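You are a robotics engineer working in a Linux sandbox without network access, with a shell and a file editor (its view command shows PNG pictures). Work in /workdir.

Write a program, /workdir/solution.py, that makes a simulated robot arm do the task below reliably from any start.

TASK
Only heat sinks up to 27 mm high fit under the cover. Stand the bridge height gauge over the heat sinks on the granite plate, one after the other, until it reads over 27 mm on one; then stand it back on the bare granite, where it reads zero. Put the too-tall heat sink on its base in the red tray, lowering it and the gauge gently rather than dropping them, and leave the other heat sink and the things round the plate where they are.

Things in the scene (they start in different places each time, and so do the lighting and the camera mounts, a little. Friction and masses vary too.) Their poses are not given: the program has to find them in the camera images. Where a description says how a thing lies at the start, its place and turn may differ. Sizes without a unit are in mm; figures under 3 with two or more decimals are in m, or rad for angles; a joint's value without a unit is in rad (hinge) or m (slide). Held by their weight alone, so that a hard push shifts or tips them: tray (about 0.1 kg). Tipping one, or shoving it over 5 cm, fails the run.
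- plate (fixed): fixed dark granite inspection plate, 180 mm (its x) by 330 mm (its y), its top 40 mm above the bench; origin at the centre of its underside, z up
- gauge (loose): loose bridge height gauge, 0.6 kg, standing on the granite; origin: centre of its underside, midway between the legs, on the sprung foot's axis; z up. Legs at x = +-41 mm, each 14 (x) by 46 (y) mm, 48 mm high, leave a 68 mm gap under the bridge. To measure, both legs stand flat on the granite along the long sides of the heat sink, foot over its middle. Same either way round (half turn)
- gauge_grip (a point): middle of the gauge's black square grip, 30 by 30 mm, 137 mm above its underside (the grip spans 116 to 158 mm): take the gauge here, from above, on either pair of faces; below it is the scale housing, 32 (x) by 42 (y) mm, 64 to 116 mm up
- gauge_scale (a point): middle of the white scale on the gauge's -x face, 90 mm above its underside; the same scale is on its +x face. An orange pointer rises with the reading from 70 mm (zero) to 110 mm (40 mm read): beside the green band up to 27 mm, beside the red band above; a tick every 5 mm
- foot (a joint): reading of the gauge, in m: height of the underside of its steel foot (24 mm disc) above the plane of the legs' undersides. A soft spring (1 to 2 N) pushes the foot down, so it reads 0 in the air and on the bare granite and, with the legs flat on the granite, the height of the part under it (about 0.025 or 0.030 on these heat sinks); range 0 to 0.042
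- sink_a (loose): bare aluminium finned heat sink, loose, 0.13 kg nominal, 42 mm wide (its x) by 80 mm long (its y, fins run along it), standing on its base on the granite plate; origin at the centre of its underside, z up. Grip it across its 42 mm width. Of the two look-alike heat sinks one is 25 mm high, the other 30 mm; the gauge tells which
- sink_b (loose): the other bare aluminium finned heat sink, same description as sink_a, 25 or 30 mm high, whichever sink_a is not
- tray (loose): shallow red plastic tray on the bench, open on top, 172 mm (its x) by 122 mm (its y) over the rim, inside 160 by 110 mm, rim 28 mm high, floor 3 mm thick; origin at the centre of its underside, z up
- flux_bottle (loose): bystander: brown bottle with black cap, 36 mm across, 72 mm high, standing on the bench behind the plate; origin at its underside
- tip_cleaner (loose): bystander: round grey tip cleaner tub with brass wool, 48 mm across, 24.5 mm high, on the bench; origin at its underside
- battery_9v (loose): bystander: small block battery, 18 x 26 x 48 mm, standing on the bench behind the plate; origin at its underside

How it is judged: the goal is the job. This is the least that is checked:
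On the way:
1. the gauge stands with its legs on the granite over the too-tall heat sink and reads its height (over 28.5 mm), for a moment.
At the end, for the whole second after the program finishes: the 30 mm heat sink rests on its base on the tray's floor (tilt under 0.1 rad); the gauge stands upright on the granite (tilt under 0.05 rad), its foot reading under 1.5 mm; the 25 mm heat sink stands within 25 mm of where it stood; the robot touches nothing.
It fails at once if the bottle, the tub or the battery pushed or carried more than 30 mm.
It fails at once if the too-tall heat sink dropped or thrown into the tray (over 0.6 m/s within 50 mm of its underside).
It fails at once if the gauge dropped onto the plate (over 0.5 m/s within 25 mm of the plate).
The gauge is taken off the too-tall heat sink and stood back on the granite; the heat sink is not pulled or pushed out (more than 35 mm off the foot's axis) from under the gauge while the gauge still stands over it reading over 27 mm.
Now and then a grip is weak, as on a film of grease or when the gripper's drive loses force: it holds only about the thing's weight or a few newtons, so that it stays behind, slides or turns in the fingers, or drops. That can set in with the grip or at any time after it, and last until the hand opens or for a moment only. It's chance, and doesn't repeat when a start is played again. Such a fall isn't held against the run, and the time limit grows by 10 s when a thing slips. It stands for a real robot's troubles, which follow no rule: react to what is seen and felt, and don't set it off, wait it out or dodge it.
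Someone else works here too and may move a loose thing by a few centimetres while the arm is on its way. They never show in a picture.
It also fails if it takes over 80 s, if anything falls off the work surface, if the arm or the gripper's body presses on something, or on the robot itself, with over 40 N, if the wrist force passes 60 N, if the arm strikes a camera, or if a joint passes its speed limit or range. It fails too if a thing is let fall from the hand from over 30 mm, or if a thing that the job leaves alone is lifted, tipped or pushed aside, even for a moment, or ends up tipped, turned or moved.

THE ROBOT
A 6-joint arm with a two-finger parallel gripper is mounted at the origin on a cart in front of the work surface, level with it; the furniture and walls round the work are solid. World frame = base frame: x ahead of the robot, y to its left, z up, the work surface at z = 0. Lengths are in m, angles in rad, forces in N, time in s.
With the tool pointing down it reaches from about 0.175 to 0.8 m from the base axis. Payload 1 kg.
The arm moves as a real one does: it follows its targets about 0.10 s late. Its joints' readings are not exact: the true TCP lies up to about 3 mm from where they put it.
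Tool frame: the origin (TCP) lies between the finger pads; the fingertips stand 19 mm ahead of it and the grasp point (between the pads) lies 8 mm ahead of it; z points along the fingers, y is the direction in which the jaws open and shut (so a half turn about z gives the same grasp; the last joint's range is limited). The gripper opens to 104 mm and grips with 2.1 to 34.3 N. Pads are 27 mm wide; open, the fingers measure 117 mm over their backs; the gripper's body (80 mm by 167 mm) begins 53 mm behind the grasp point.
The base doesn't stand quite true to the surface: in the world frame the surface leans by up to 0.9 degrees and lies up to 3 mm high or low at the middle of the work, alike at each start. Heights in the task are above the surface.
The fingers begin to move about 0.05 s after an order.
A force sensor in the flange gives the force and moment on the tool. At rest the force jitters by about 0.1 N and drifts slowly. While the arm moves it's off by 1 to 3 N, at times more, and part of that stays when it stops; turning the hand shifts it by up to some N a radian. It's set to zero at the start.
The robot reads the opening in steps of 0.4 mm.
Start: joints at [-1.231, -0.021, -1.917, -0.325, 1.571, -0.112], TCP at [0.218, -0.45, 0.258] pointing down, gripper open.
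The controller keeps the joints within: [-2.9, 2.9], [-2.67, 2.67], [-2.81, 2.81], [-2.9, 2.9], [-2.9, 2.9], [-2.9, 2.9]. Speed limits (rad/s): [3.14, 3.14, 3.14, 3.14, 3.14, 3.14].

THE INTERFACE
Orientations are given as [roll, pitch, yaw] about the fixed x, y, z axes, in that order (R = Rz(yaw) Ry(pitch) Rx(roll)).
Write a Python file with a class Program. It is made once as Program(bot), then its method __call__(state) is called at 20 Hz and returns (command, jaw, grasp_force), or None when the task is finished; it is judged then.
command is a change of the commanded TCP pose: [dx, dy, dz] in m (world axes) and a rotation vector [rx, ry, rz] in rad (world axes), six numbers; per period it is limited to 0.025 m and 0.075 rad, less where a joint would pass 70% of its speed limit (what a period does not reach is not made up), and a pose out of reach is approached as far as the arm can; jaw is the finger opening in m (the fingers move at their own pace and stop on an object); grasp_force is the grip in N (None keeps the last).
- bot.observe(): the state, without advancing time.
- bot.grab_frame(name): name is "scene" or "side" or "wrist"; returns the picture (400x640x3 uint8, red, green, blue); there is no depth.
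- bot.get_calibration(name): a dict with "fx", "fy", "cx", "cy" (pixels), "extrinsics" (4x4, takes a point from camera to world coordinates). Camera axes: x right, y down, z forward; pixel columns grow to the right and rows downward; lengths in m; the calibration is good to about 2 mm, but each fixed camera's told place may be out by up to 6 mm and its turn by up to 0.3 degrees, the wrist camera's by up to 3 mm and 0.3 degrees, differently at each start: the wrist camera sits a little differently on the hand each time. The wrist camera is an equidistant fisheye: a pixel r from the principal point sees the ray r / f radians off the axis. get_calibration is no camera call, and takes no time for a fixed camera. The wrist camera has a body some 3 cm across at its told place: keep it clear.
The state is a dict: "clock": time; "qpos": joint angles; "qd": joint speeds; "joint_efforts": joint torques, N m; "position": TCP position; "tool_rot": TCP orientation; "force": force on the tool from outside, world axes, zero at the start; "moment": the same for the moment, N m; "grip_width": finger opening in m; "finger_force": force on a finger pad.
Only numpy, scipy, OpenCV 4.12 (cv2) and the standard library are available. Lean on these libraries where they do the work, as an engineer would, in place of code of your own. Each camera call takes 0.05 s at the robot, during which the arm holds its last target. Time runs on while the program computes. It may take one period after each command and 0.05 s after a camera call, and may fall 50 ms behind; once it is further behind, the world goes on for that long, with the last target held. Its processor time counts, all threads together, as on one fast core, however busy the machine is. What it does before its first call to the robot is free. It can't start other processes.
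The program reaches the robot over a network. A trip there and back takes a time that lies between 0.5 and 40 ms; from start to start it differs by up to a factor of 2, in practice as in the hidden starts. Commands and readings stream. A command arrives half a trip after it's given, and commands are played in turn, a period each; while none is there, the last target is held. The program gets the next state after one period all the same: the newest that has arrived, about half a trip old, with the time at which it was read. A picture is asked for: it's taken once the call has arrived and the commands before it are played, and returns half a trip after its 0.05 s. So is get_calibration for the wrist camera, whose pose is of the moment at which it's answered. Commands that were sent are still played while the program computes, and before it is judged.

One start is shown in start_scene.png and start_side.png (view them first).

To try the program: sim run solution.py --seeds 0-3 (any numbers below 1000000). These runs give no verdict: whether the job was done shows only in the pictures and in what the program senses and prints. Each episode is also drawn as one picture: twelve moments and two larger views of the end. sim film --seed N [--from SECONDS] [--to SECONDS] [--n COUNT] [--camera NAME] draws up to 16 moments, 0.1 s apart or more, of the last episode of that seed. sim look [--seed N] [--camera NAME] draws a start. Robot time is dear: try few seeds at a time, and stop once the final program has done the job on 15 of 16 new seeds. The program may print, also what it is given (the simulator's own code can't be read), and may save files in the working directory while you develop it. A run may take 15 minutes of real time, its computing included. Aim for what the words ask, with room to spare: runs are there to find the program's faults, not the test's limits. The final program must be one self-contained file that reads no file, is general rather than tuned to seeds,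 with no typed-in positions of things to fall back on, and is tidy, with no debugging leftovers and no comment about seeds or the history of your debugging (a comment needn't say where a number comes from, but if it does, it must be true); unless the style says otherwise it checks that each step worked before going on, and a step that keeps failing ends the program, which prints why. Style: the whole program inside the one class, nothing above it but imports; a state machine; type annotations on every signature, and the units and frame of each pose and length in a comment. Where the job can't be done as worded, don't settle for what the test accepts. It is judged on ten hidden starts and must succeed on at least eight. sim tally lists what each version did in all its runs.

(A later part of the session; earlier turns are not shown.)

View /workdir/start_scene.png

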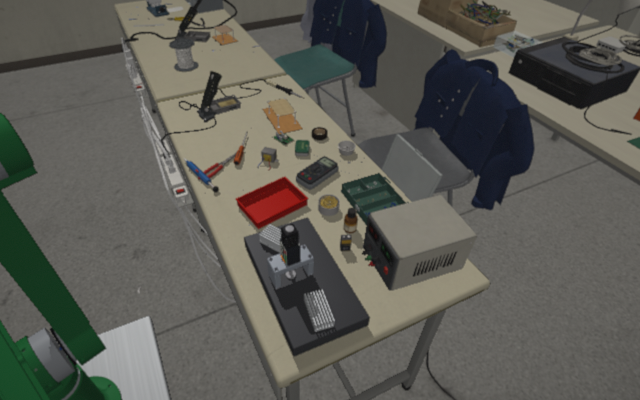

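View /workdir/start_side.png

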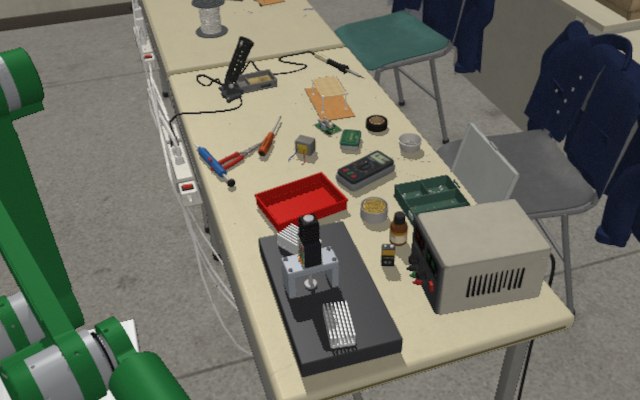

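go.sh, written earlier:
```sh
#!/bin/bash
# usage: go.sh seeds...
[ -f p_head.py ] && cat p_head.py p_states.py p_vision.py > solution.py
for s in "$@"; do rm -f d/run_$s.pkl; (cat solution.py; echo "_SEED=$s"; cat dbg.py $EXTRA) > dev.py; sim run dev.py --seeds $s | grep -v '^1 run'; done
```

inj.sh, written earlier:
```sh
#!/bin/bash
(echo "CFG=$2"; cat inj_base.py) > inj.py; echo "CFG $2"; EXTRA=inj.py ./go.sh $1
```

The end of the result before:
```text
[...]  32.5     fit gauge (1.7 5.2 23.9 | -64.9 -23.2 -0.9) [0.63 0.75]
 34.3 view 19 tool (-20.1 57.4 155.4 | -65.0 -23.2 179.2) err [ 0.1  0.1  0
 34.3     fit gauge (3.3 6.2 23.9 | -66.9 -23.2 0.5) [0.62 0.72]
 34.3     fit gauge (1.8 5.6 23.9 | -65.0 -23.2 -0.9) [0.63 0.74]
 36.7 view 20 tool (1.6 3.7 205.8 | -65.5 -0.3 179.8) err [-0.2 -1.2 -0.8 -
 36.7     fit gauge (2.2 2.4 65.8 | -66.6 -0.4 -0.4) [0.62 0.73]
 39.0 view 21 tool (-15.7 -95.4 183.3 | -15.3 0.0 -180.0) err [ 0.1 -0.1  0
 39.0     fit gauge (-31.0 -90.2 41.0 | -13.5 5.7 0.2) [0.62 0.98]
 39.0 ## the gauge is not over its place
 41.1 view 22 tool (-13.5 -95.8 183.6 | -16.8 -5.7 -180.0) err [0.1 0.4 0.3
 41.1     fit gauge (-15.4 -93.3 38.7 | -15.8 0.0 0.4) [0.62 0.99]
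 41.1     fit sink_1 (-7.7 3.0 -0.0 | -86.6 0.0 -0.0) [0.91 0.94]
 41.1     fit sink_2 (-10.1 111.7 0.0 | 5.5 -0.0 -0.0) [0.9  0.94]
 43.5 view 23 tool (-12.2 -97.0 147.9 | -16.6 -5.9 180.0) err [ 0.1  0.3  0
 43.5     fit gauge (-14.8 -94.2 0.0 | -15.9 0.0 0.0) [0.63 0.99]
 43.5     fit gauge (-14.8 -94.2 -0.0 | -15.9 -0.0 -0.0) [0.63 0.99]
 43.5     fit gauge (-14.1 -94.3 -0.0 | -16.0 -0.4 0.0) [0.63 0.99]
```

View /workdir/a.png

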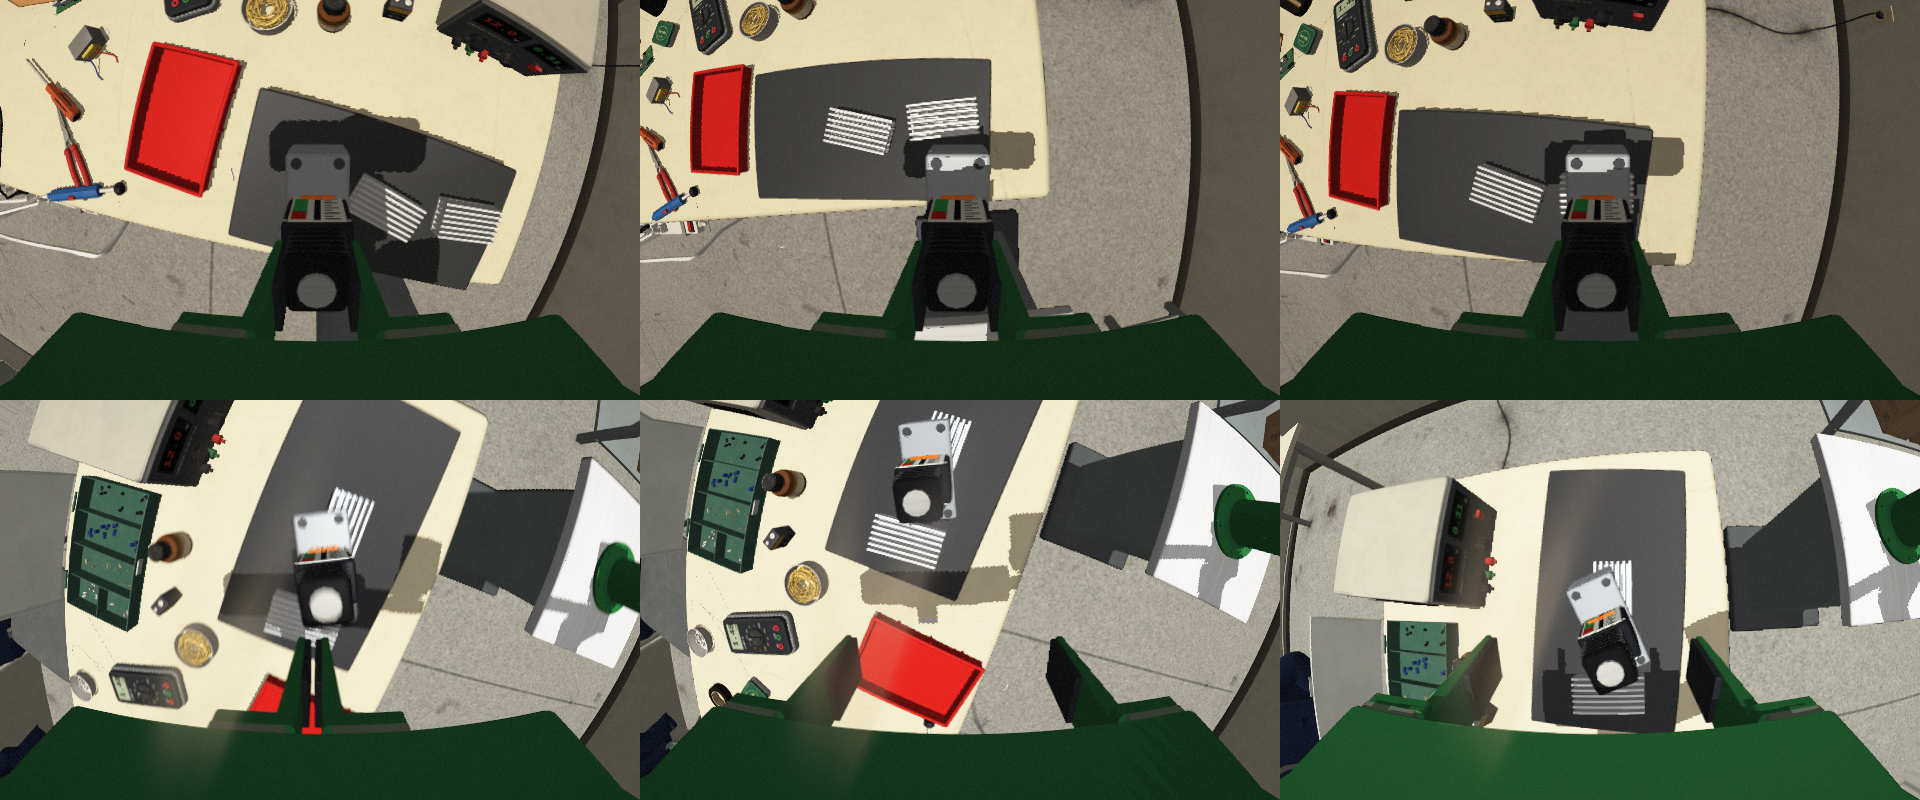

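```bash
cd /workdir; python3 - <<'E'
from ed import *
import ed
a=ed.s.index("        start = expected\n");b=ed.s.index('''        if self.support("gauge", [view], pose)[1] < 0.6''')
ed.s=ed.s[:a]+'''        # Slides (m) down the fingers and swings (rad) about the jaw axis, tool frame
        slips = [np.array([0, 0, slide, 0, swing, 0]) for swing in (0, -0.04, 0.04, -0.09, 0.09)
                 for slide in (0, 0.007, -0.007, 0.014, 0.021, 0.028)]
        fits = []
        for slip in slips:
            start = tool @ self.nudged(np.eye(4), slip) @ self.in_hand
            fits.append(self.refine("gauge", [view], start, 0.006, 0.05, reaches=(0.005, 0.003, 0.002))[0])
            if self.support("gauge", [view], fits[-1])[1] > 0.84:
                break
        pose = self.best_fit("gauge", [view], fits)
'''+ed.s[b:]
rep("expected, 0.004, 0.03)","expected, 0.005, 0.03)")
save()
from u import *
import solution,time
from scipy.spatial.transform import Rotation as R
P=solution.Program;p=P.__new__(P);p.models=p.build_models()
for s in (18,19,107,16,4,8,10):
    V,L,T=load(s)
    for k,x in enumerate(V):
        rgb,cal,w,p.sensed,p.poses,p.granite,p.mount_error=x
        if abs(p.sensed['grip_width']-.03)>.003: continue
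        p.in_hand=np.linalg.inv(p.tool_over(np.eye(4),.143));v=p.make_view(rgb,cal,w);t=time.time()
        e=p.tool_pose()@p.in_hand
        ok=p.gauge_held(v);print(s,k,ok,(p.step_between(np.eye(4),np.linalg.inv(e)@p.poses['gauge'])*1000).round(),round(p.support('gauge',[v],p.poses['gauge'])[1],2),round(time.time()-t,2))
E
```

```text
18 6 True [ 0.  1. -0. -0. -0.  0.] 0.86 0.02
18 7 True [-1.  5. -3.  0. 12. -0.] 0.94 0.02
18 8 True [-1.  2.  0. -0.  0.  0.] 0.44 0.02
18 9 True [-2.  1.  0.  0.  0.  0.] 0.39 0.02
18 10 True [-2.  0.  0. -0. -0. -0.] 0.35 0.02
18 15 True [ 0.  1. -0.  0.  0.  0.] 0.77 0.02
18 16 True [ 0.  2. -0. -0.  0. -0.] 0.78 0.01
18 20 True [ 0. -0.  0.  0.  0.  0.] 0.77 0.01
18 21 True [ 0.  1. -0.  0.  0.  0.] 0.83 0.01
19 6 True [ 0.  0. -0.  0.  0.  0.] 0.88 0.02
19 7 True [ 0.  2. -0. -0.  0.  0.] 0.81 0.02
19 11 True [ 2.  1.  0.  0. -0.  0.] 0.84 0.02
19 20 True [-18.   2.  -2.   5.  90.  23.] 0.99 0.31
19 21 True [-16.   0.  -1.  -4.  89.  40.] 0.96 0.15
19 22 True [-17.   2.  -3.   9.  92.  15.] 1.0 0.32
107 6 True [ 1.  0. -0.  0. -0.  0.] 0.73 0.01
107 7 True [ 1.  1. -0. -0. -0. -0.] 0.61 0.02
107 11 True [ 1.  0. -0. -0.  0.  0.] 0.72 0.01
107 12 True [ 2.  1. -0.  0.  0.  0.] 0.78 0.01
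107 18 True [ 2.  0. -0. -0.  0.  0.] 0.68 0.02
107 19 True [1. 0. 0. 0. 0. 0.] 0.7 0.02
107 23 True [ 2.  0.  0.  0. -0. -0.] 0.64 0.01
107 24 True [2. 0. 0. 0. 0. 0.] 0.67 0.01
16 6 True [ 0.  1. -0. -0. -0.  0.] 0.97 0.02
16 12 True [ 1. -0.  0.  0. -0.  0.] 0.86 0.02
16 13 True [ 0.  1.  0. -0.  0.  0.] 0.96 0.02
16 17 True [ 1. -0.  0. -0. -0.  0.] 0.68 0.02
16 18 True [ 1.  0. -0. -0. -0.  0.] 0.8 0.01
4 6 True [ 1.  1.  0.  0. -0.  0.] 0.88 0.02
4 7 True [ 1.  1. -0. -0. -0.  0.] 0.81 0.02
4 8 True [ 1.  1. -0. -0.  0.  0.] 0.84 0.02
4 9 True [ 1.  1. -0. -0.  0. -0.] 0.84 0.02
4 13 True [ 2. -1.  0.  0.  0. -0.] 0.85 0.02
4 19 True [-1.  1. -0. -0.  0.  0.] 0.74 0.02
4 20 True [-1.  0. -0.  0.  0. -0.] 0.89 0.02
8 6 True [ 0.  1.  0.  0. -0. -0.] 0.88 0.02
8 7 True [ 0.  0.  0. -0. -0.  0.] 0.67 0.01
8 8 True [ 0.  0.  0.  0.  0. -0.] 0.73 0.01
8 12 True [ 0. -1.  0.  0.  0.  0.] 0.78 0.02
8 13 True [ 2.  2. -0. -0. -0. -0.] 0.91 0.01
10 6 True [ 0.  1. -0.  0. -0. -0.] 0.98 0.02
10 7 True [-0.  0. -0.  0. -0.  0.] 0.87 0.02
10 11 True [-0.  1. -0.  0.  0. -0.] 0.89 0.02
10 12 True [ 0.  1. -0. -0.  0. -0.] 0.99 0.02
```

```bash
cd /workdir; awk 'length>112{print FILENAME":"NR": "length}' solution.py; python3 - <<'E'
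import ast,re
s=open('solution.py').read();t=ast.parse(s)
print([type(n).__name__ for n in t.body])
for n in ast.walk(t):
    if isinstance(n,ast.FunctionDef):
        if n.returns is None or any(a.annotation is None and a.arg!='self' for a in n.args.args): print('unannotated',n.name)
        if len(re.findall(r'\b'+n.name+r'\b',s))<2: print('unused',n.name)
for c in set(re.findall(r'^    ([A-Z_]+) =',s,re.M)):
    if s.count(c)<2: print('unused',c)
E
sed -n '/--- planning/,/--- geometry/p' solution.py
```

```bash
cd /workdir; sim run solution.py --seeds 200-215
```

```text
['ImportFrom', 'ImportFrom', 'ImportFrom', 'ImportFrom', 'ImportFrom', 'Import', 'Import', 'ImportFrom', 'ImportFrom', 'ClassDef']
unused __init__
unused __call__
    # ------------------------------------------------------------------ planning

    def gap(self, outline: np.ndarray, pose: np.ndarray, size: tuple[float, float, float]) -> np.ndarray:
        """Least level distance (m) from each outline of world points to a box at a world pose."""
        beyond = np.abs(self.to_local(pose, outline)[..., :2]) - np.array(size[:2]) / 2
        distance = np.linalg.norm(np.maximum(beyond, 0), axis=-1) + np.minimum(beyond.max(axis=-1), 0)
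        return distance.min(axis=-1)

    def outlines(self, poses: np.ndarray, size: tuple[float, float, float], x: float = 0.0) -> np.ndarray:
        """World points (m) round a box at x (m) in the frame of each of a stack of world poses."""
        corners = self.box(size)[:, :2]
        points = np.vstack([self.rectangle((*size[:2], 0.0), 0.005)[:, :3],
                            [[a, b, 0] for a in corners[:, 0] for b in corners[:, 1]]]) + [x, 0, 0]
        return points @ np.swapaxes(poses[..., :3, :3], -1, -2) + poses[..., None, :3, 3]

    def edge_margin(self, outline: np.ndarray) -> np.ndarray:
        """How far (m) each outline of world points stays inside the edge of the granite."""
        inside = np.array(self.PLATE_SIZE[:2]) / 2 - np.abs(self.to_local(self.granite, outline)[..., :2])
        return inside.min(axis=(-2, -1))

    def in_tray(self, pose: np.ndarray) -> bool:
        """Whether a world pose lies below the granite's level and well inside the tray's rim."""
        inset = -self.gap(pose[None, :3, 3], self.poses["tray"], self.TRAY_SIZE)  # m
        return bool(self.height_of(pose) < -0.02 and inset > 0.02)

    def straddle_room(self, gauges: np.ndarray, sinks: list[np.ndarray]) -> np.ndarray:
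        """Room (m) from the legs of the gauge at world poses to the granite's edge and to heat sinks."""
        legs = np.hstack([self.outlines(gauges, (0.014, 0.046, 0.0), x) for x in (-0.041, 0.041)])
        overhang = 0.009  # m, how far a leg's corner may pass the edge
        return np.min([self.edge_margin(legs) + overhang,
                       *(self.gap(legs, sink, self.SINK_SIZE) for sink in sinks)], axis=0)

    def plan_straddle(self, sink: str, other: str) -> tuple[np.ndarray, float]:
        """World pose for the gauge over a heat sink, off centre only if need be, and its legs' room (m)."""
        centre = self.facing(self.poses[sink] @ self.make_pose(yaw=np.pi / 2), self.yaw_of(self.target))
        # x, y, z (m) and yaw (rad), in the frame of the centred gauge
        shifts = np.mgrid[-0.01:0.01:11j, -0.012:0.012:7j, 0:1, -0.1:0.1:5j].reshape(4, -1).T
        spots = centre @ np.array([self.make_pose(*shift) for shift in shifts])
        room = self.straddle_room(spots, [self.poses[sink], self.poses[other]])
        best = np.argmax(np.minimum(room, 0.01) - np.abs(shifts) @ [0.15, 0.15, 0, 0.015])
        return spots[best], float(room[best])

    def leg_room(self, sink: str, other: str) -> float:
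        """Room (m) round the gauge's legs when it stands over a heat sink."""
        return self.plan_straddle(sink, other)[1]

    def plan_shift(self) -> np.ndarray:
        """World pose near the heat sink's own at which there is room to stand the gauge over it."""
        # x, y, z (m) and yaw (rad), in the heat sink's frame
        shifts = np.mgrid[-0.03:0.03:13j, -0.03:0.03:13j, 0:1, -0.3:0.3:5j].reshape(4, -1).T
        spots = self.resting(self.poses[self.sink]) @ np.array([self.make_pose(*shift) for shift in shifts])
        # Moving the hand towards the gauge leaves the same room as moving the gauge towards the hand.
        hand = self.hand_room(np.eye(4), np.linalg.inv(spots) @ self.poses["gauge"])
        room = np.min([self.straddle_room(spots @ self.make_pose(yaw=np.pi / 2), [self.poses[self.other]]),
                       self.gap(self.outlines(spots, self.SINK_SIZE), self.poses[self.other], self.SINK_SIZE),
                       self.gap(self.outlines(spots, self.SINK_SIZE), self.poses["gauge"], self.BRIDGE_SIZE),
                       hand], axis=0)
        return spots[np.argmax(np.minimum(room, 0.012) - np.abs(shifts) @ [0.05, 0.05, 0, 0.003])]

    def hand_room(self, grasp: np.ndarray, gauges: np.ndarray) -> np.ndarray:
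        """Room (m) between the hand on a heat sink at a world pose and the gauge at world poses."""
        towers, bridges = (self.outlines(gauges, size) for size in (self.HOUSING_SIZE, self.BRIDGE_SIZE))
        return np.min([self.gap(towers, grasp, self.BODY_SIZE),
                       self.gap(towers, grasp @ self.make_pose(0.065), (0.07, 0.05, 0.0)),  # camera
                       self.gap(bridges, grasp, (0.035, 0.13, 0.0))], axis=0)  # fingers

    def plan_parking(self) -> np.ndarray:
        """World pose for the gauge on bare granite, clear of the hand that takes the heat sink."""
        # x, y, z (m) and yaw (rad), in the frame of the granite
        places = np.mgrid[-0.06:0.06:9j, -0.135:0.135:28j, 0:1, 0:np.pi:np.pi / 12].reshape(4, -1).T
        spots = self.granite @ np.array([self.make_pose(*place) for place in places])
        bridges = self.outlines(spots, self.BRIDGE_SIZE)
        grasps = self.ways_round(self.poses[self.sink])
        hand = np.max([self.hand_room(grasp, spots) for grasp in grasps], axis=0)
        rooms = np.array([hand - 0.005, 1.5 * self.edge_margin(bridges),
                          *(self.gap(bridges, self.poses[sink], self.SINK_SIZE) for sink in self.SINKS)])
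        here = self.poses["gauge"]
        effort = (np.linalg.norm(spots[:, :2, 3] - here[:2, 3], axis=1)
                  + 0.06 * np.arccos(np.minimum(np.abs(spots[:, :3, 0] @ here[:3, 0]), 1)))
        best = np.argmax(np.minimum(rooms.min(axis=0), 0.03) - 0.03 * effort)
        if rooms[:, best].min() < 0.002:
            raise self.GiveUp("no room for the gauge on the granite")
        return self.facing(spots[best], self.yaw_of(self.target))

    def clearest_way(self, pose: np.ndarray) -> np.ndarray:
        """The way round of a world pose that keeps a hand lined up with it off the gauge."""
        return max(self.ways_round(pose), key=lambda way: min(self.hand_room(way, self.poses["gauge"]), 0.04)
                   - 0.001 * abs(self.yaw_of(way) - self.yaw_of(self.target)))

    def plan_route(self, spot: np.ndarray) -> list[np.ndarray]:
        """World poses that take the held heat sink over a world pose, low unless the gauge is between."""
        ends = (self.resting(self.tool_pose() @ self.in_hand), self.resting(spot))
        room = min(self.hand_room(self.between(*ends, share), self.poses["gauge"])
                   for share in np.linspace(0, 1, 25))
        height = self.SINK_LOW_ROUTE if room > 0.015 else self.SINK_HIGH_ROUTE
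        return [self.raised(end, height) for end in ends]

    def plan_opening(self) -> float:
        """Jaw opening (m) that shares the room between the heat sink and its neighbour."""
        def room(opening: float) -> float:
            fingers = self.outlines(self.poses[self.sink], (0.03, opening + 0.022, 0.0))
            return min((opening - self.SINK_SIZE[1]) / 2,
                       self.gap(fingers, self.poses[self.other], self.SINK_SIZE))

        return float(max(np.arange(0.05, 0.075, 0.002), key=room))

    def bearing(self, pose: np.ndarray) -> float:
        """Direction (rad) of a world pose's origin from the robot's base."""
        return float(np.arctan2(pose[1, 3], pose[0, 3]))

    def wrist_turn(self, pose: np.ndarray) -> float:
        """Heading (rad) of a world pose relative to its direction from the base."""
        return self.yaw_of(self.make_pose(yaw=-self.bearing(pose)) @ pose)

    def ways_round(self, pose: np.ndarray) -> list[np.ndarray]:
        """The world pose and its half turn, as far as the last joint can line up with them."""
        return [way for way in (pose, pose @ self.make_pose(yaw=np.pi)) if abs(self.wrist_turn(way)) < 2.4]

    def facing(self, pose: np.ndarray, heading: float) -> np.ndarray:
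        """The way round of a world pose that takes the least turning from a heading (rad)."""
        return min(self.ways_round(pose), key=lambda way: abs(self.yaw_of(way) - heading))

    def height_of(self, pose: np.ndarray) -> float:
        """Height (m) of a world pose above the plane of the granite."""
        return float(self.to_local(self.granite, pose[:3, 3])[2])

    def resting(self, pose: np.ndarray, height: float = 0.0) -> np.ndarray:
        """The world pose stood upright at a height (m) above the plane of the granite."""
        local = np.linalg.inv(self.granite) @ pose
        return self.granite @ self.make_pose(*local[:2, 3], height, self.yaw_of(local))

    def raised(self, pose: np.ndarray, rise: float) -> np.ndarray:
        """The world pose lifted by rise (m), square to the granite."""
        return self.make_pose(*rise * self.granite[:3, 2]) @ pose

    def tool_over(self, pose: np.ndarray, height: float) -> np.ndarray:
        """World pose of the TCP pointing down a world pose's z axis from a height (m)."""
        return pose @ self.make_pose(z=height) @ np.diag([1.0, -1.0, -1.0, 1.0])

    def viewpoint(self, pose: np.ndarray) -> np.ndarray:
        """World pose of the TCP that puts the camera over a world pose in the plane of the granite."""
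        return self.tool_over(pose @ self.make_pose(-self.CAMERA_OFFSET), self.VIEW_HEIGHT)

    def holding(self, pose: np.ndarray) -> np.ndarray:
        """World pose of the TCP that puts the held thing at a world pose."""
        return pose @ np.linalg.inv(self.in_hand)

    def agree(self, first: np.ndarray, second: np.ndarray, distance: float, angle: float) -> bool:
        """Whether two world poses are within a distance (m) and an angle (rad) of each other."""
        step = self.step_between(first, second)
        return bool(np.linalg.norm(step[:3]) < distance and np.linalg.norm(step[3:]) < angle)

    # ------------------------------------------------------------------ motion

    def wait(self, duration: float) -> Generator[Program.Order, None, None]:
        """Holds the target for duration (s)."""
        for _ in range(round(duration / self.PERIOD)):
            yield np.zeros(6), self.jaw, self.GRIP_FORCE

    def between(self, start: np.ndarray, end: np.ndarray, share: float) -> np.ndarray:
        """World pose part of the way between two, turning the way that the last joint can."""
        sweep = self.bearing(end) + self.wrist_turn(end) - self.bearing(start) - self.wrist_turn(start)
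        spin = np.r_[np.zeros(5), sweep]
        rest = self.step_between(start, self.nudged(end, -spin))
        return self.nudged(self.nudged(start, share * rest), share * spin)

    def move(self, goal: np.ndarray, speed: float = 0.4, guard: Callable[[], bool] | None = None,
             settle: float = 0.25) -> Generator[Program.Order, None, bool]:
        """Moves the TCP straight to a world pose at a peak speed (m/s), then rests for settle (s).

        Stops where it is, and returns false, as soon as the guard fires.
        """
        start = self.target
        step = 2 * self.step_between(start, self.between(start, goal, 0.5))
        distance, angle = np.linalg.norm(step[:3]), np.linalg.norm(step[3:])
        turn_speed, acceleration = 1.3, 1.5  # peaks: rad/s, m/s^2
        duration = max(1.5 * distance / speed, 1.5 * angle / turn_speed,
                       np.sqrt(6 * distance / acceleration), 0.25)
        for phase in np.linspace(0, 1, int(duration / self.PERIOD) + 2)[1:]:
            if guard is not None and guard():
                here = self.tool_pose()
                for _ in range(4):
                    yield self.order_towards(here)
                return False
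            yield self.order_towards(self.between(start, goal, phase ** 2 * (3 - 2 * phase)))
        yield from self.wait(settle)
        return True

    def order_towards(self, pose: np.ndarray) -> Program.Order:
        """One period's order that takes the target towards a world pose, within the step limits."""
        step = self.step_between(self.target, pose)
        step /= max(1.0, np.linalg.norm(step[:3]) / 0.024, np.linalg.norm(step[3:]) / 0.07)
        self.target = self.nudged(self.target, step)
        return step, self.jaw, self.GRIP_FORCE

    def bump_guard(self, force: float) -> Callable[[], bool]:
        """A guard that fires when the wrist force has changed by more than force (N)."""
        rest = np.array(self.sensed["force"])
        return lambda: bool(np.linalg.norm(self.sensed["force"] - rest) > force)

    def rise(self, height: float) -> Generator[Program.Order, None, None]:
        """Lifts the TCP straight up to a height (m) above the granite, if it is lower."""
        short = height - self.height_of(self.target)
        if short > 0.003:
            yield from self.move(self.raised(self.target, short), 0.25, settle=0.0)

    # ------------------------------------------------------------------ tracking

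    def look(self, camera: str = "wrist") -> Program.View:
        """Takes a picture with the arm at rest."""
        if camera == "wrist":
            # The controller does not tell its target, so it is averaged from where the arm rests.
            self.wrist_looks += 1
            error = self.step_between(self.target, self.tool_pose())
            self.target = self.nudged(self.target, error / min(self.wrist_looks, 4))
        picture = self.bot.grab_frame(camera)
        return self.make_view(picture, self.bot.get_calibration(camera), camera == "wrist")

    def track(self, name: str, view: Program.View) -> bool:
        """Looks for a thing near its last pose and at that height; updates the pose if it is seen."""
        last = self.poses[name]
        rough = self.search(name, [view], last, (0.06, 0.06), 0.5, 0.002 if name == "tray" else 0.0012)
        starts = [rough] if self.agree(rough, last, 0.003, 0.05) else [rough, last]
        pose = self.best_fit(name, [view], [self.refine(name, [view], start, 1e-5)[0] for start in starts])
        in_sight, found = self.support(name, [view], pose)
        if in_sight < self.MIN_IN_SIGHT or found < self.MIN_FOUND:
            return False
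        self.poses[name] = pose
        return True

    def best_fit(self, name: str, views: list[Program.View], poses: list[np.ndarray]) -> np.ndarray:
        """The world pose at which the largest share of a thing's edges in sight is found."""
        def merit(pose: np.ndarray) -> float:
            in_sight, found = self.support(name, views, pose)
            return found * in_sight / (in_sight + 0.05)

        return max(poses, key=merit)

    def track_all(self, view: Program.View, names: tuple[str, ...]) -> set[str]:
        """Tracks those of the things that should be in sight; returns the ones seen."""
        in_sight = [n for n in names if self.support(n, [view], self.poses[n])[0] > self.MIN_IN_SIGHT]
        return {name for name in in_sight if self.track(name, view)}

    # ------------------------------------------------------------------ geometry
```

```text
seed 200: ran (44.69 s, 4.22 s of it while the program computed)
  peaks (forces smoothed over 0.04 s; joint_speed as a share of its limit): {'wrist_N': 7.51, 'joint_speed': 0.52}
  printed:
     19.3 s: the gauge reads 30.3 mm on sink_1
     29.5 s: the gauge reads 0.3 mm on the granite
     43.1 s: done
seed 201: ran (71.18 s, 5.34 s of it while the program computed)
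  peaks (forces smoothed over 0.04 s; joint_speed as a share of its limit): {'wrist_N': 21.58, 'joint_speed': 0.5}
  printed:
     18.2 s: the gauge reads 25.1 mm on sink_1
     30.8 s: shifting sink_2 to make room for the gauge
     48.1 s: the gauge reads 29.9 mm on sink_2
     58.1 s: the gauge reads 0.5 mm on the granite
     69.6 s: done
seed 202: ran (43.97 s, 4.26 s of it while the program computed)
  peaks (forces smoothed over 0.04 s; joint_speed as a share of its limit): {'wrist_N': 8.16, 'joint_speed': 0.45}
  printed:
     19.5 s: the gauge reads 29.9 mm on sink_2
     28.7 s: the gauge reads 0.3 mm on the granite
     42.3 s: done
seed 203: ran (44.58 s, 4.12 s of it while the program computed)
  peaks (forces smoothed over 0.04 s; joint_speed as a share of its limit): {'wrist_N': 11.74, 'joint_speed': 0.52}; upsets: ['tray was moved 23 mm at 38.2 s']
  printed:
     19.6 s: the gauge reads 30.3 mm on sink_2
     29.8 s: the gauge reads 0.7 mm on the granite
     43.0 s: done
seed 204: ran (43.28 s, 4.17 s of it while the program computed)
  peaks (forces smoothed over 0.04 s; joint_speed as a share of its limit): {'wrist_N': 8.48, 'joint_speed': 0.51}
  printed:
     19.8 s: the gauge reads 30.1 mm on sink_2
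     30.0 s: the gauge reads -0.1 mm on the granite
     41.6 s: done
seed 205: ran (44.72 s, 4.58 s of it while the program computed)
  peaks (forces smoothed over 0.04 s; joint_speed as a share of its limit): {'wrist_N': 8.48, 'joint_speed': 0.5}; upsets: ['tray was moved 21 mm at 33.6 s']
  printed:
     20.1 s: the gauge reads 30.1 mm on sink_2
     30.8 s: the gauge reads -0.1 mm on the granite
     43.0 s: done
seed 206: ran (43.29 s, 3.99 s of it while the program computed)
  peaks (forces smoothed over 0.04 s; joint_speed as a share of its limit): {'wrist_N': 10.1, 'joint_speed': 0.47}; upsets: ['tray was moved 22 mm at 36.1 s']
  printed:
     19.1 s: the gauge reads 29.9 mm on sink_2
     28.3 s: the gauge reads 0.3 mm on the granite
     41.7 s: done
seed 207: ran (44.08 s, 4.4 s of it while the program computed)
  peaks (forces smoothed over 0.04 s; joint_speed as a share of its limit): {'wrist_N': 9.13, 'joint_speed': 0.44}; upsets: ['tray was moved 16 mm at 14.9 s']
  printed:
     20.7 s: the gauge reads 29.9 mm on sink_2
     30.9 s: the gauge reads -0.1 mm on the granite
     42.5 s: done
seed 208: ran (41.22 s, 4.24 s of it while the program computed)
  peaks (forces smoothed over 0.04 s; joint_speed as a share of its limit): {'wrist_N': 7.35, 'joint_speed': 0.53}
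  printed:
     18.7 s: the gauge reads 30.1 mm on sink_2
     28.0 s: the gauge reads -0.1 mm on the granite
     39.7 s: done
seed 209: ran (41.28 s, 3.98 s of it while the program computed)
  peaks (forces smoothed over 0.04 s; joint_speed as a share of its limit): {'wrist_N': 7.48, 'joint_speed': 0.52}
  printed:
     18.9 s: the gauge reads 30.1 mm on sink_1
     28.1 s: the gauge reads 0.1 mm on the granite
     39.7 s: done
seed 210: ran (52.66 s, 5.01 s of it while the program computed)
  peaks (forces smoothed over 0.04 s; joint_speed as a share of its limit): {'wrist_N': 8.39, 'joint_speed': 0.52}; upsets: ['tray was moved 23 mm at 46.0 s']
  printed:
     18.2 s: the gauge reads 30.3 mm on sink_2
     20.9 s: the gauge slipped on lifting
     35.6 s: the gauge reads -0.1 mm on the granite
     51.0 s: done
seed 211: ran (52.28 s, 4.89 s of it while the program computed)
  peaks (forces smoothed over 0.04 s; joint_speed as a share of its limit): {'wrist_N': 7.46, 'joint_speed': 0.49}; upsets: ['tray was moved 22 mm at 41.8 s']
  printed:
     20.2 s: the gauge reads 30.1 mm on sink_2
     22.9 s: the gauge slipped on lifting
     38.9 s: the gauge reads -0.1 mm on the granite
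     50.7 s: done
seed 212: ran (42.45 s, 4.4 s of it while the program computed)
  peaks (forces smoothed over 0.04 s; joint_speed as a share of its limit): {'wrist_N': 10.9, 'joint_speed': 0.43}
  printed:
     19.0 s: the gauge reads 30.1 mm on sink_2
     28.3 s: the gauge reads 1.5 mm on the granite
     40.8 s: done
seed 213: ran (52.8 s, 4.73 s of it while the program computed)
  peaks (forces smoothed over 0.04 s; joint_speed as a share of its limit): {'wrist_N': 11.33, 'joint_speed': 0.54}
  printed:
     18.8 s: the gauge reads 30.5 mm on sink_2
     20.7 s: the gauge's weight is not felt
     38.1 s: the gauge reads -0.1 mm on the granite
     51.2 s: done
seed 214: ran (44.07 s, 4.77 s of it while the program computed)
  peaks (forces smoothed over 0.04 s; joint_speed as a share of its limit): {'wrist_N': 11.39, 'joint_speed': 0.51}; upsets: ['tray was moved 24 mm at 33.7 s']
  printed:
     20.4 s: the gauge reads 30.1 mm on sink_2
     30.8 s: the gauge reads 0.5 mm on the granite
     42.4 s: done
seed 215: ran (43.45 s, 4.43 s of it while the program computed)
  peaks (forces smoothed over 0.04 s; joint_speed as a share of its limit): {'wrist_N': 9.08, 'joint_speed': 0.52}; upsets: ['tray was moved 25 mm at 25.8 s']
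  printed:
     19.2 s: the gauge reads 30.1 mm on sink_2
     29.1 s: the gauge reads 1.1 mm on the granite
     41.9 s: done
seed 200 drawn, picture: /workdir/pics/film_73_200.png
seed 201 drawn, picture: /workdir/pics/film_73_201.png
seed 202 drawn, picture: /workdir/pics/film_73_202.png
seed 203 drawn, picture: /workdir/pics/film_73_203.png
seed 204 drawn, picture: /workdir/pics/film_73_204.png
seed 205 drawn, picture: /workdir/pics/film_73_205.png
seed 206 drawn, picture: /workdir/pics/film_73_206.png
seed 207 drawn, picture: /workdir/pics/film_73_207.png
seed 208 drawn, picture: /workdir/pics/film_73_208.png
seed 209 drawn, picture: /workdir/pics/film_73_209.png
seed 210 drawn, picture: /workdir/pics/film_73_210.png
seed 211 drawn, picture: /workdir/pics/film_73_211.png
seed 212 drawn, picture: /workdir/pics/film_73_212.png
seed 213 drawn, picture: /workdir/pics/film_73_213.png
seed 214 drawn, picture: /workdir/pics/film_73_214.png
seed 215 drawn, picture: /workdir/pics/film_73_215.png
16 run
```

```bash
cd /workdir; python3 - <<'E'
import cv2,numpy as np
O=[]
for s in range(200,216):
    im=cv2.imread(f'pics/film_73_{s}.png')
    a=cv2.resize(im[85:205,90:190],(200,240),interpolation=cv2.INTER_CUBIC)
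    b=cv2.resize(im[820:1120,740:1040],(240,240),interpolation=cv2.INTER_AREA)
    t=np.hstack([a,b,np.zeros((240,8,3),'u1')]);cv2.putText(t,str(s),(4,20),0,.7,(0,0,0),2);O.append(t)
cv2.imwrite('a.png',np.vstack([np.hstack(O[i:i+4]) for i in range(0,16,4)]))
E
sim film --seed 201 --from 28 --to 49 --n 16 --camera wrist; sim film --seed 212 --from 25.5 --to 30 --n 4 --camera wrist
```

View /workdir/a.png

```text
picture: /workdir/pics/part_1_201.png
picture: /workdir/pics/part_2_212.png
```

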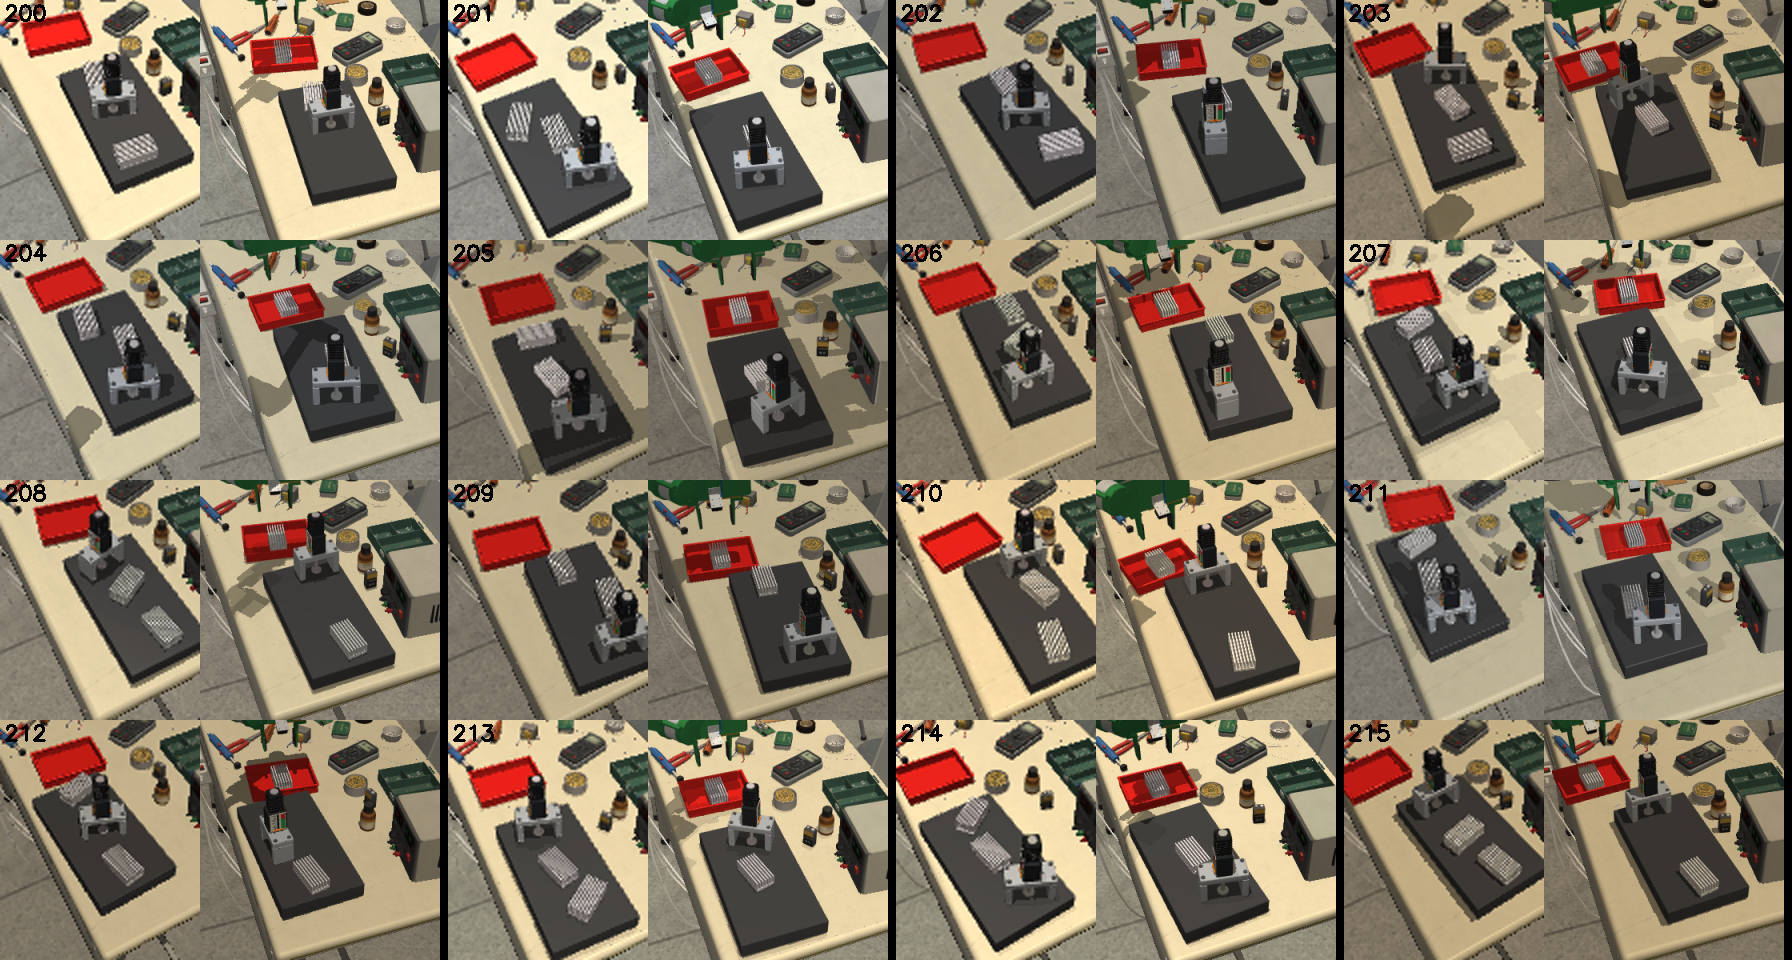

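View /workdir/pics/part_1_201.png

View /workdir/pics/part_2_212.png

```bash
cd /workdir; ./go.sh 201; python3 u.py 201 | grep -E "sink_1|##" | cut -c1-80;  python3 u.py 201 | grep sink_2 | cut -c1-80| sed -n '1p;6,10p'; python3 - <<'E'
from u import *
V,L,T=load(201)
for st,t,j in L:
    if np.linalg.norm(st['force'])>13: print(round(st['clock'],2),st['position'],st['force'].round(1),round(st['grip_width'],3))
E
```

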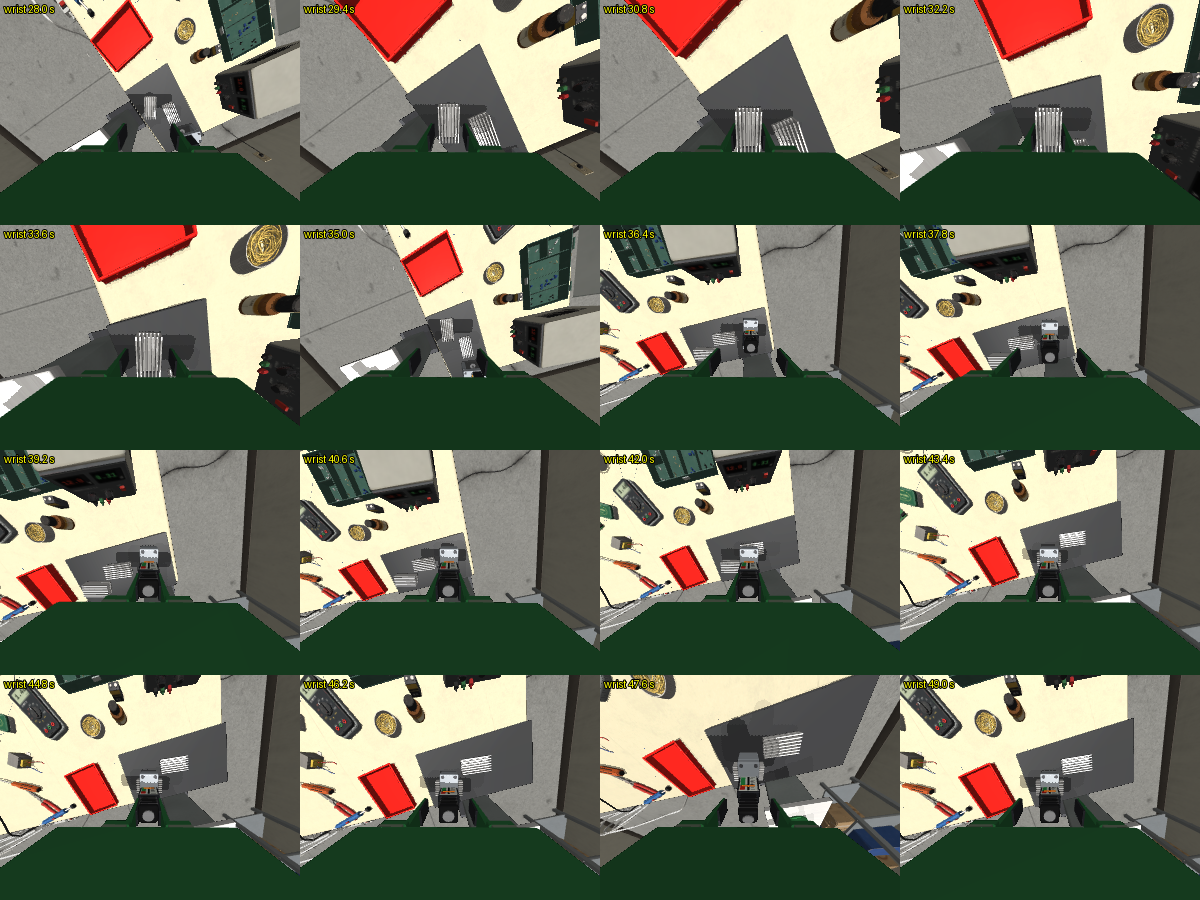

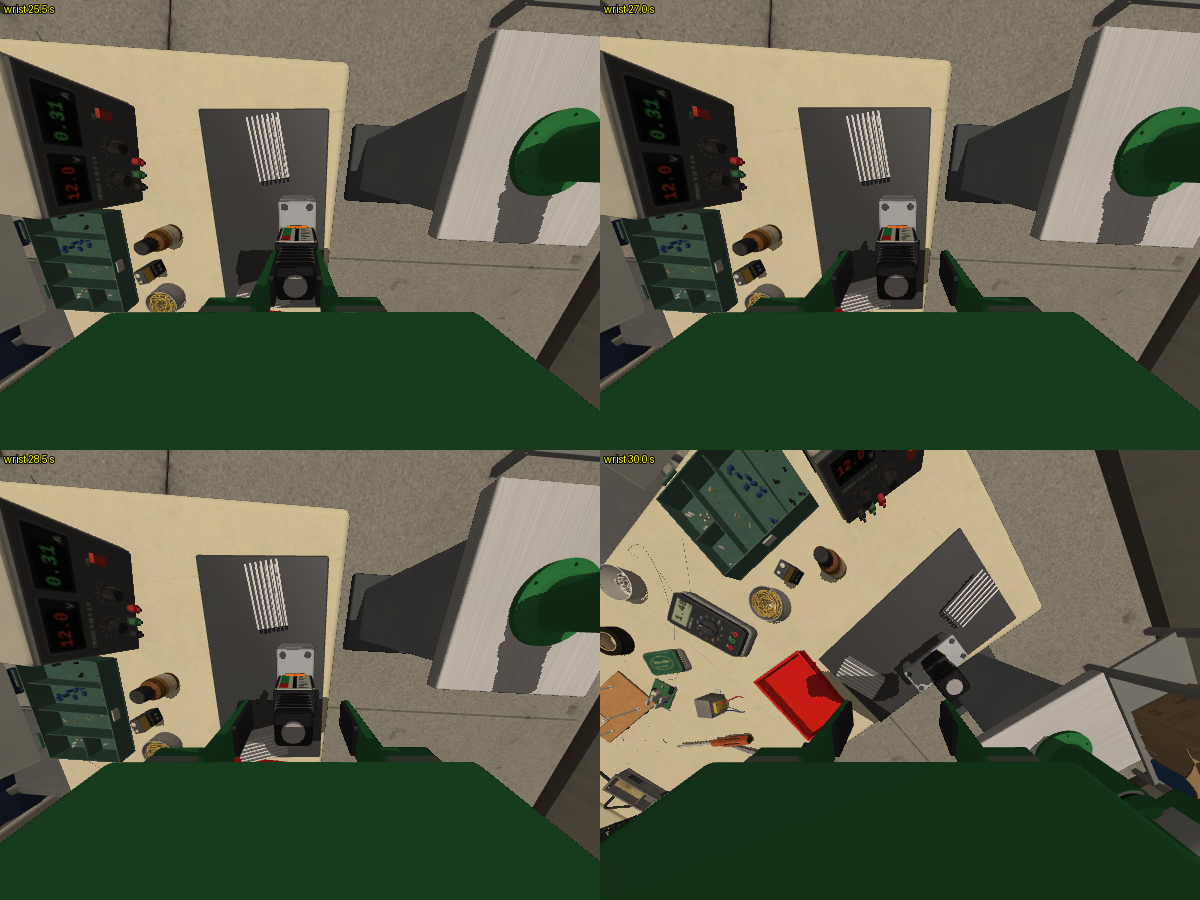

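```text
seed 201: ran (51.16 s, 4.92 s of it while the program computed)
  peaks (forces smoothed over 0.04 s; joint_speed as a share of its limit): {'wrist_N': 9.81, 'joint_speed': 0.5}
  printed:
     18.7 s: the gauge reads 25.1 mm on sink_1
     27.9 s: the gauge reads 30.3 mm on sink_2
     37.8 s: the gauge reads 0.3 mm on the granite
     49.5 s: done
seed 201 drawn, picture: /workdir/pics/film_74_201.png
  4.6     fit sink_1 (15.7 5.1 0.3 | 83.0 0.0 -0.0) [0.92 0.94]
 14.1     fit sink_1 (15.9 3.9 -0.0 | 82.5 -0.0 0.0) [0.24 1.  ]
 18.7 ## the gauge reads 25.1 mm on sink_1
 23.4     fit sink_1 (16.9 5.1 -0.0 | 83.0 0.0 -0.0) [0.85 0.8 ]
 27.9 ## the gauge reads 30.3 mm on sink_2
 33.5     fit sink_1 (15.3 4.2 -0.0 | 83.0 -0.0 -0.0) [0.92 0.95]
 37.8 ## the gauge reads 0.3 mm on the granite
 40.4     fit sink_1 (15.7 4.7 -0.0 | 82.6 -0.0 0.0) [0.85 0.93]
 49.5 ## done
  4.6     fit sink_2 (-38.4 66.3 4.4 | 57.9 0.0 -0.0) [0.9  0.96]
 40.4     fit sink_2 (-38.5 65.6 0.0 | 57.9 -0.0 0.0) [0.87 0.88]
 42.1     fit sink_2 (-39.1 65.7 0.0 | 57.9 -0.0 0.0) [0.87 0.88]
 43.3     fit sink_2 (-39.1 65.6 0.0 | 58.0 -0.0 0.0) [0.69 0.89]
 49.5     fit sink_2 (2.9 305.2 -36.2 | 95.0 0.0 -0.3) [0.87 0.86]
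```

```bash
cd /workdir; echo "Program.MIN_LEG_ROOM=0.0075" > inj.py; EXTRA=inj.py ./go.sh 201; python3 u.py 201 | grep -E "sink_1" | cut -c1-80; python3 - <<'E'
from u import *
V,L,T=load(201)
for st,t,j in L:
    if np.linalg.norm(st['force'])>12: print(round(st['clock'],2),st['position'],st['force'].round(1),round(st['grip_width'],3),j)
E
sim tally | tail -12
```

```text
seed 201: ran (71.65 s, 6.07 s of it while the program computed)
  peaks (forces smoothed over 0.04 s; joint_speed as a share of its limit): {'wrist_N': 21.92, 'joint_speed': 0.5}
  printed:
     18.8 s: the gauge reads 25.3 mm on sink_1
     31.4 s: shifting sink_2 to make room for the gauge
     48.5 s: the gauge reads 29.9 mm on sink_2
     58.7 s: the gauge reads 0.3 mm on the granite
     70.1 s: done
seed 201 drawn, picture: /workdir/pics/film_75_201.png
  4.6     fit sink_1 (15.7 5.0 0.4 | 83.0 0.0 -0.0) [0.92 0.94]
 14.3     fit sink_1 (16.1 3.8 -0.0 | 82.9 -0.0 0.0) [0.24 1.  ]
 18.8 ## the gauge reads 25.3 mm on sink_1
 23.5     fit sink_1 (15.4 4.5 0.0 | 83.1 0.0 -0.0) [0.92 1.  ]
 28.1     fit sink_1 (15.5 4.7 0.0 | 82.6 -0.0 0.0) [0.85 0.95]
 44.0     fit sink_1 (16.7 4.9 0.0 | 83.2 0.0 -0.0) [0.92 0.88]
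 54.3     fit sink_1 (15.2 4.4 0.0 | 83.0 0.0 -0.0) [0.92 0.97]
 61.3     fit sink_1 (15.7 5.1 0.0 | 82.8 -0.0 0.0) [0.77 0.91]
33.6 [0.426  0.1687 0.0697] [-15.4  -5.7  20.8] 0.042 0.0
33.65 [0.426  0.1687 0.0697] [-12.2  -4.9  16. ] 0.042 0.0
33.7 [0.426  0.1687 0.0698] [-7.8 -3.3  9.7] 0.042 0.0
version 24, dev.py: 1 runs, on seeds 4; peak wrist force 8 N, highest fall 5 mm, largest shift of a thing to be left alone 12 mm
version 25, dev.py: 1 runs, on seeds 17; peak wrist force 8 N, highest fall 127 mm, largest shift of a thing to be left alone 3 mm
version 26, dev.py: 1 runs, on seeds 0; peak wrist force 8 N, highest fall 116 mm, largest shift of a thing to be left alone 0 mm
version 27, solution.py: 8 runs, on seeds 100-107; peak wrist force 10 N, highest fall 0 mm, largest shift of a thing to be left alone 0 mm
version 28, dev.py: 1 runs, on seeds 107; peak wrist force 0 N, highest fall 0 mm, largest shift of a thing to be left alone 0 mm
version 29, dev.py: 1 runs, on seeds 107; peak wrist force 8 N, highest fall 0 mm, largest shift of a thing to be left alone 0 mm
version 30, dev.py: 1 runs, on seeds 107; peak wrist force 14 N, highest fall 0 mm, largest shift of a thing to be left alone 0 mm
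version 31, dev.py: 1 runs, on seeds 18; peak wrist force 10 N, highest fall 0 mm, largest shift of a thing to be left alone 0 mm
version 32, dev.py: 1 runs, on seeds 19; peak wrist force 8 N, highest fall 23 mm, largest shift of a thing to be left alone 1 mm
version 33, solution.py as it stands: 16 runs, on seeds 200-215; peak wrist force 22 N, highest fall 0 mm, largest shift of a thing to be left alone 0 mm
version 34, dev.py: 1 runs, on seeds 201; peak wrist force 10 N, highest fall 0 mm, largest shift of a thing to be left alone 0 mm
version 35, dev.py: 1 runs, on seeds 201; peak wrist force 22 N, highest fall 0 mm, largest shift of a thing to be left alone 0 mm
```

```bash
cd /workdir; rm -rf d __pycache__ a.png b.png dbg.py dev.py ed.py go.sh inj.py inj.sh inj_base.py probe0.py probe1.py t1.py u.py v0.py; ls; sim tally
```

```text
pics
solution.py
start_scene.png
start_side.png
versions 1-23: 41 runs
version 24, dev.py: 1 runs, on seeds 4; peak wrist force 8 N, highest fall 5 mm, largest shift of a thing to be left alone 12 mm
version 25, dev.py: 1 runs, on seeds 17; peak wrist force 8 N, highest fall 127 mm, largest shift of a thing to be left alone 3 mm
version 26, dev.py: 1 runs, on seeds 0; peak wrist force 8 N, highest fall 116 mm, largest shift of a thing to be left alone 0 mm
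version 27, solution.py: 8 runs, on seeds 100-107; peak wrist force 10 N, highest fall 0 mm, largest shift of a thing to be left alone 0 mm
version 28, dev.py: 1 runs, on seeds 107; peak wrist force 0 N, highest fall 0 mm, largest shift of a thing to be left alone 0 mm
version 29, dev.py: 1 runs, on seeds 107; peak wrist force 8 N, highest fall 0 mm, largest shift of a thing to be left alone 0 mm
version 30, dev.py: 1 runs, on seeds 107; peak wrist force 14 N, highest fall 0 mm, largest shift of a thing to be left alone 0 mm
version 31, dev.py: 1 runs, on seeds 18; peak wrist force 10 N, highest fall 0 mm, largest shift of a thing to be left alone 0 mm
version 32, dev.py: 1 runs, on seeds 19; peak wrist force 8 N, highest fall 23 mm, largest shift of a thing to be left alone 1 mm
version 33, solution.py as it stands: 16 runs, on seeds 200-215; peak wrist force 22 N, highest fall 0 mm, largest shift of a thing to be left alone 0 mm
version 34, dev.py: 1 runs, on seeds 201; peak wrist force 10 N, highest fall 0 mm, largest shift of a thing to be left alone 0 mm
version 35, dev.py: 1 runs, on seeds 201; peak wrist force 22 N, highest fall 0 mm, largest shift of a thing to be left alone 0 mm
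```

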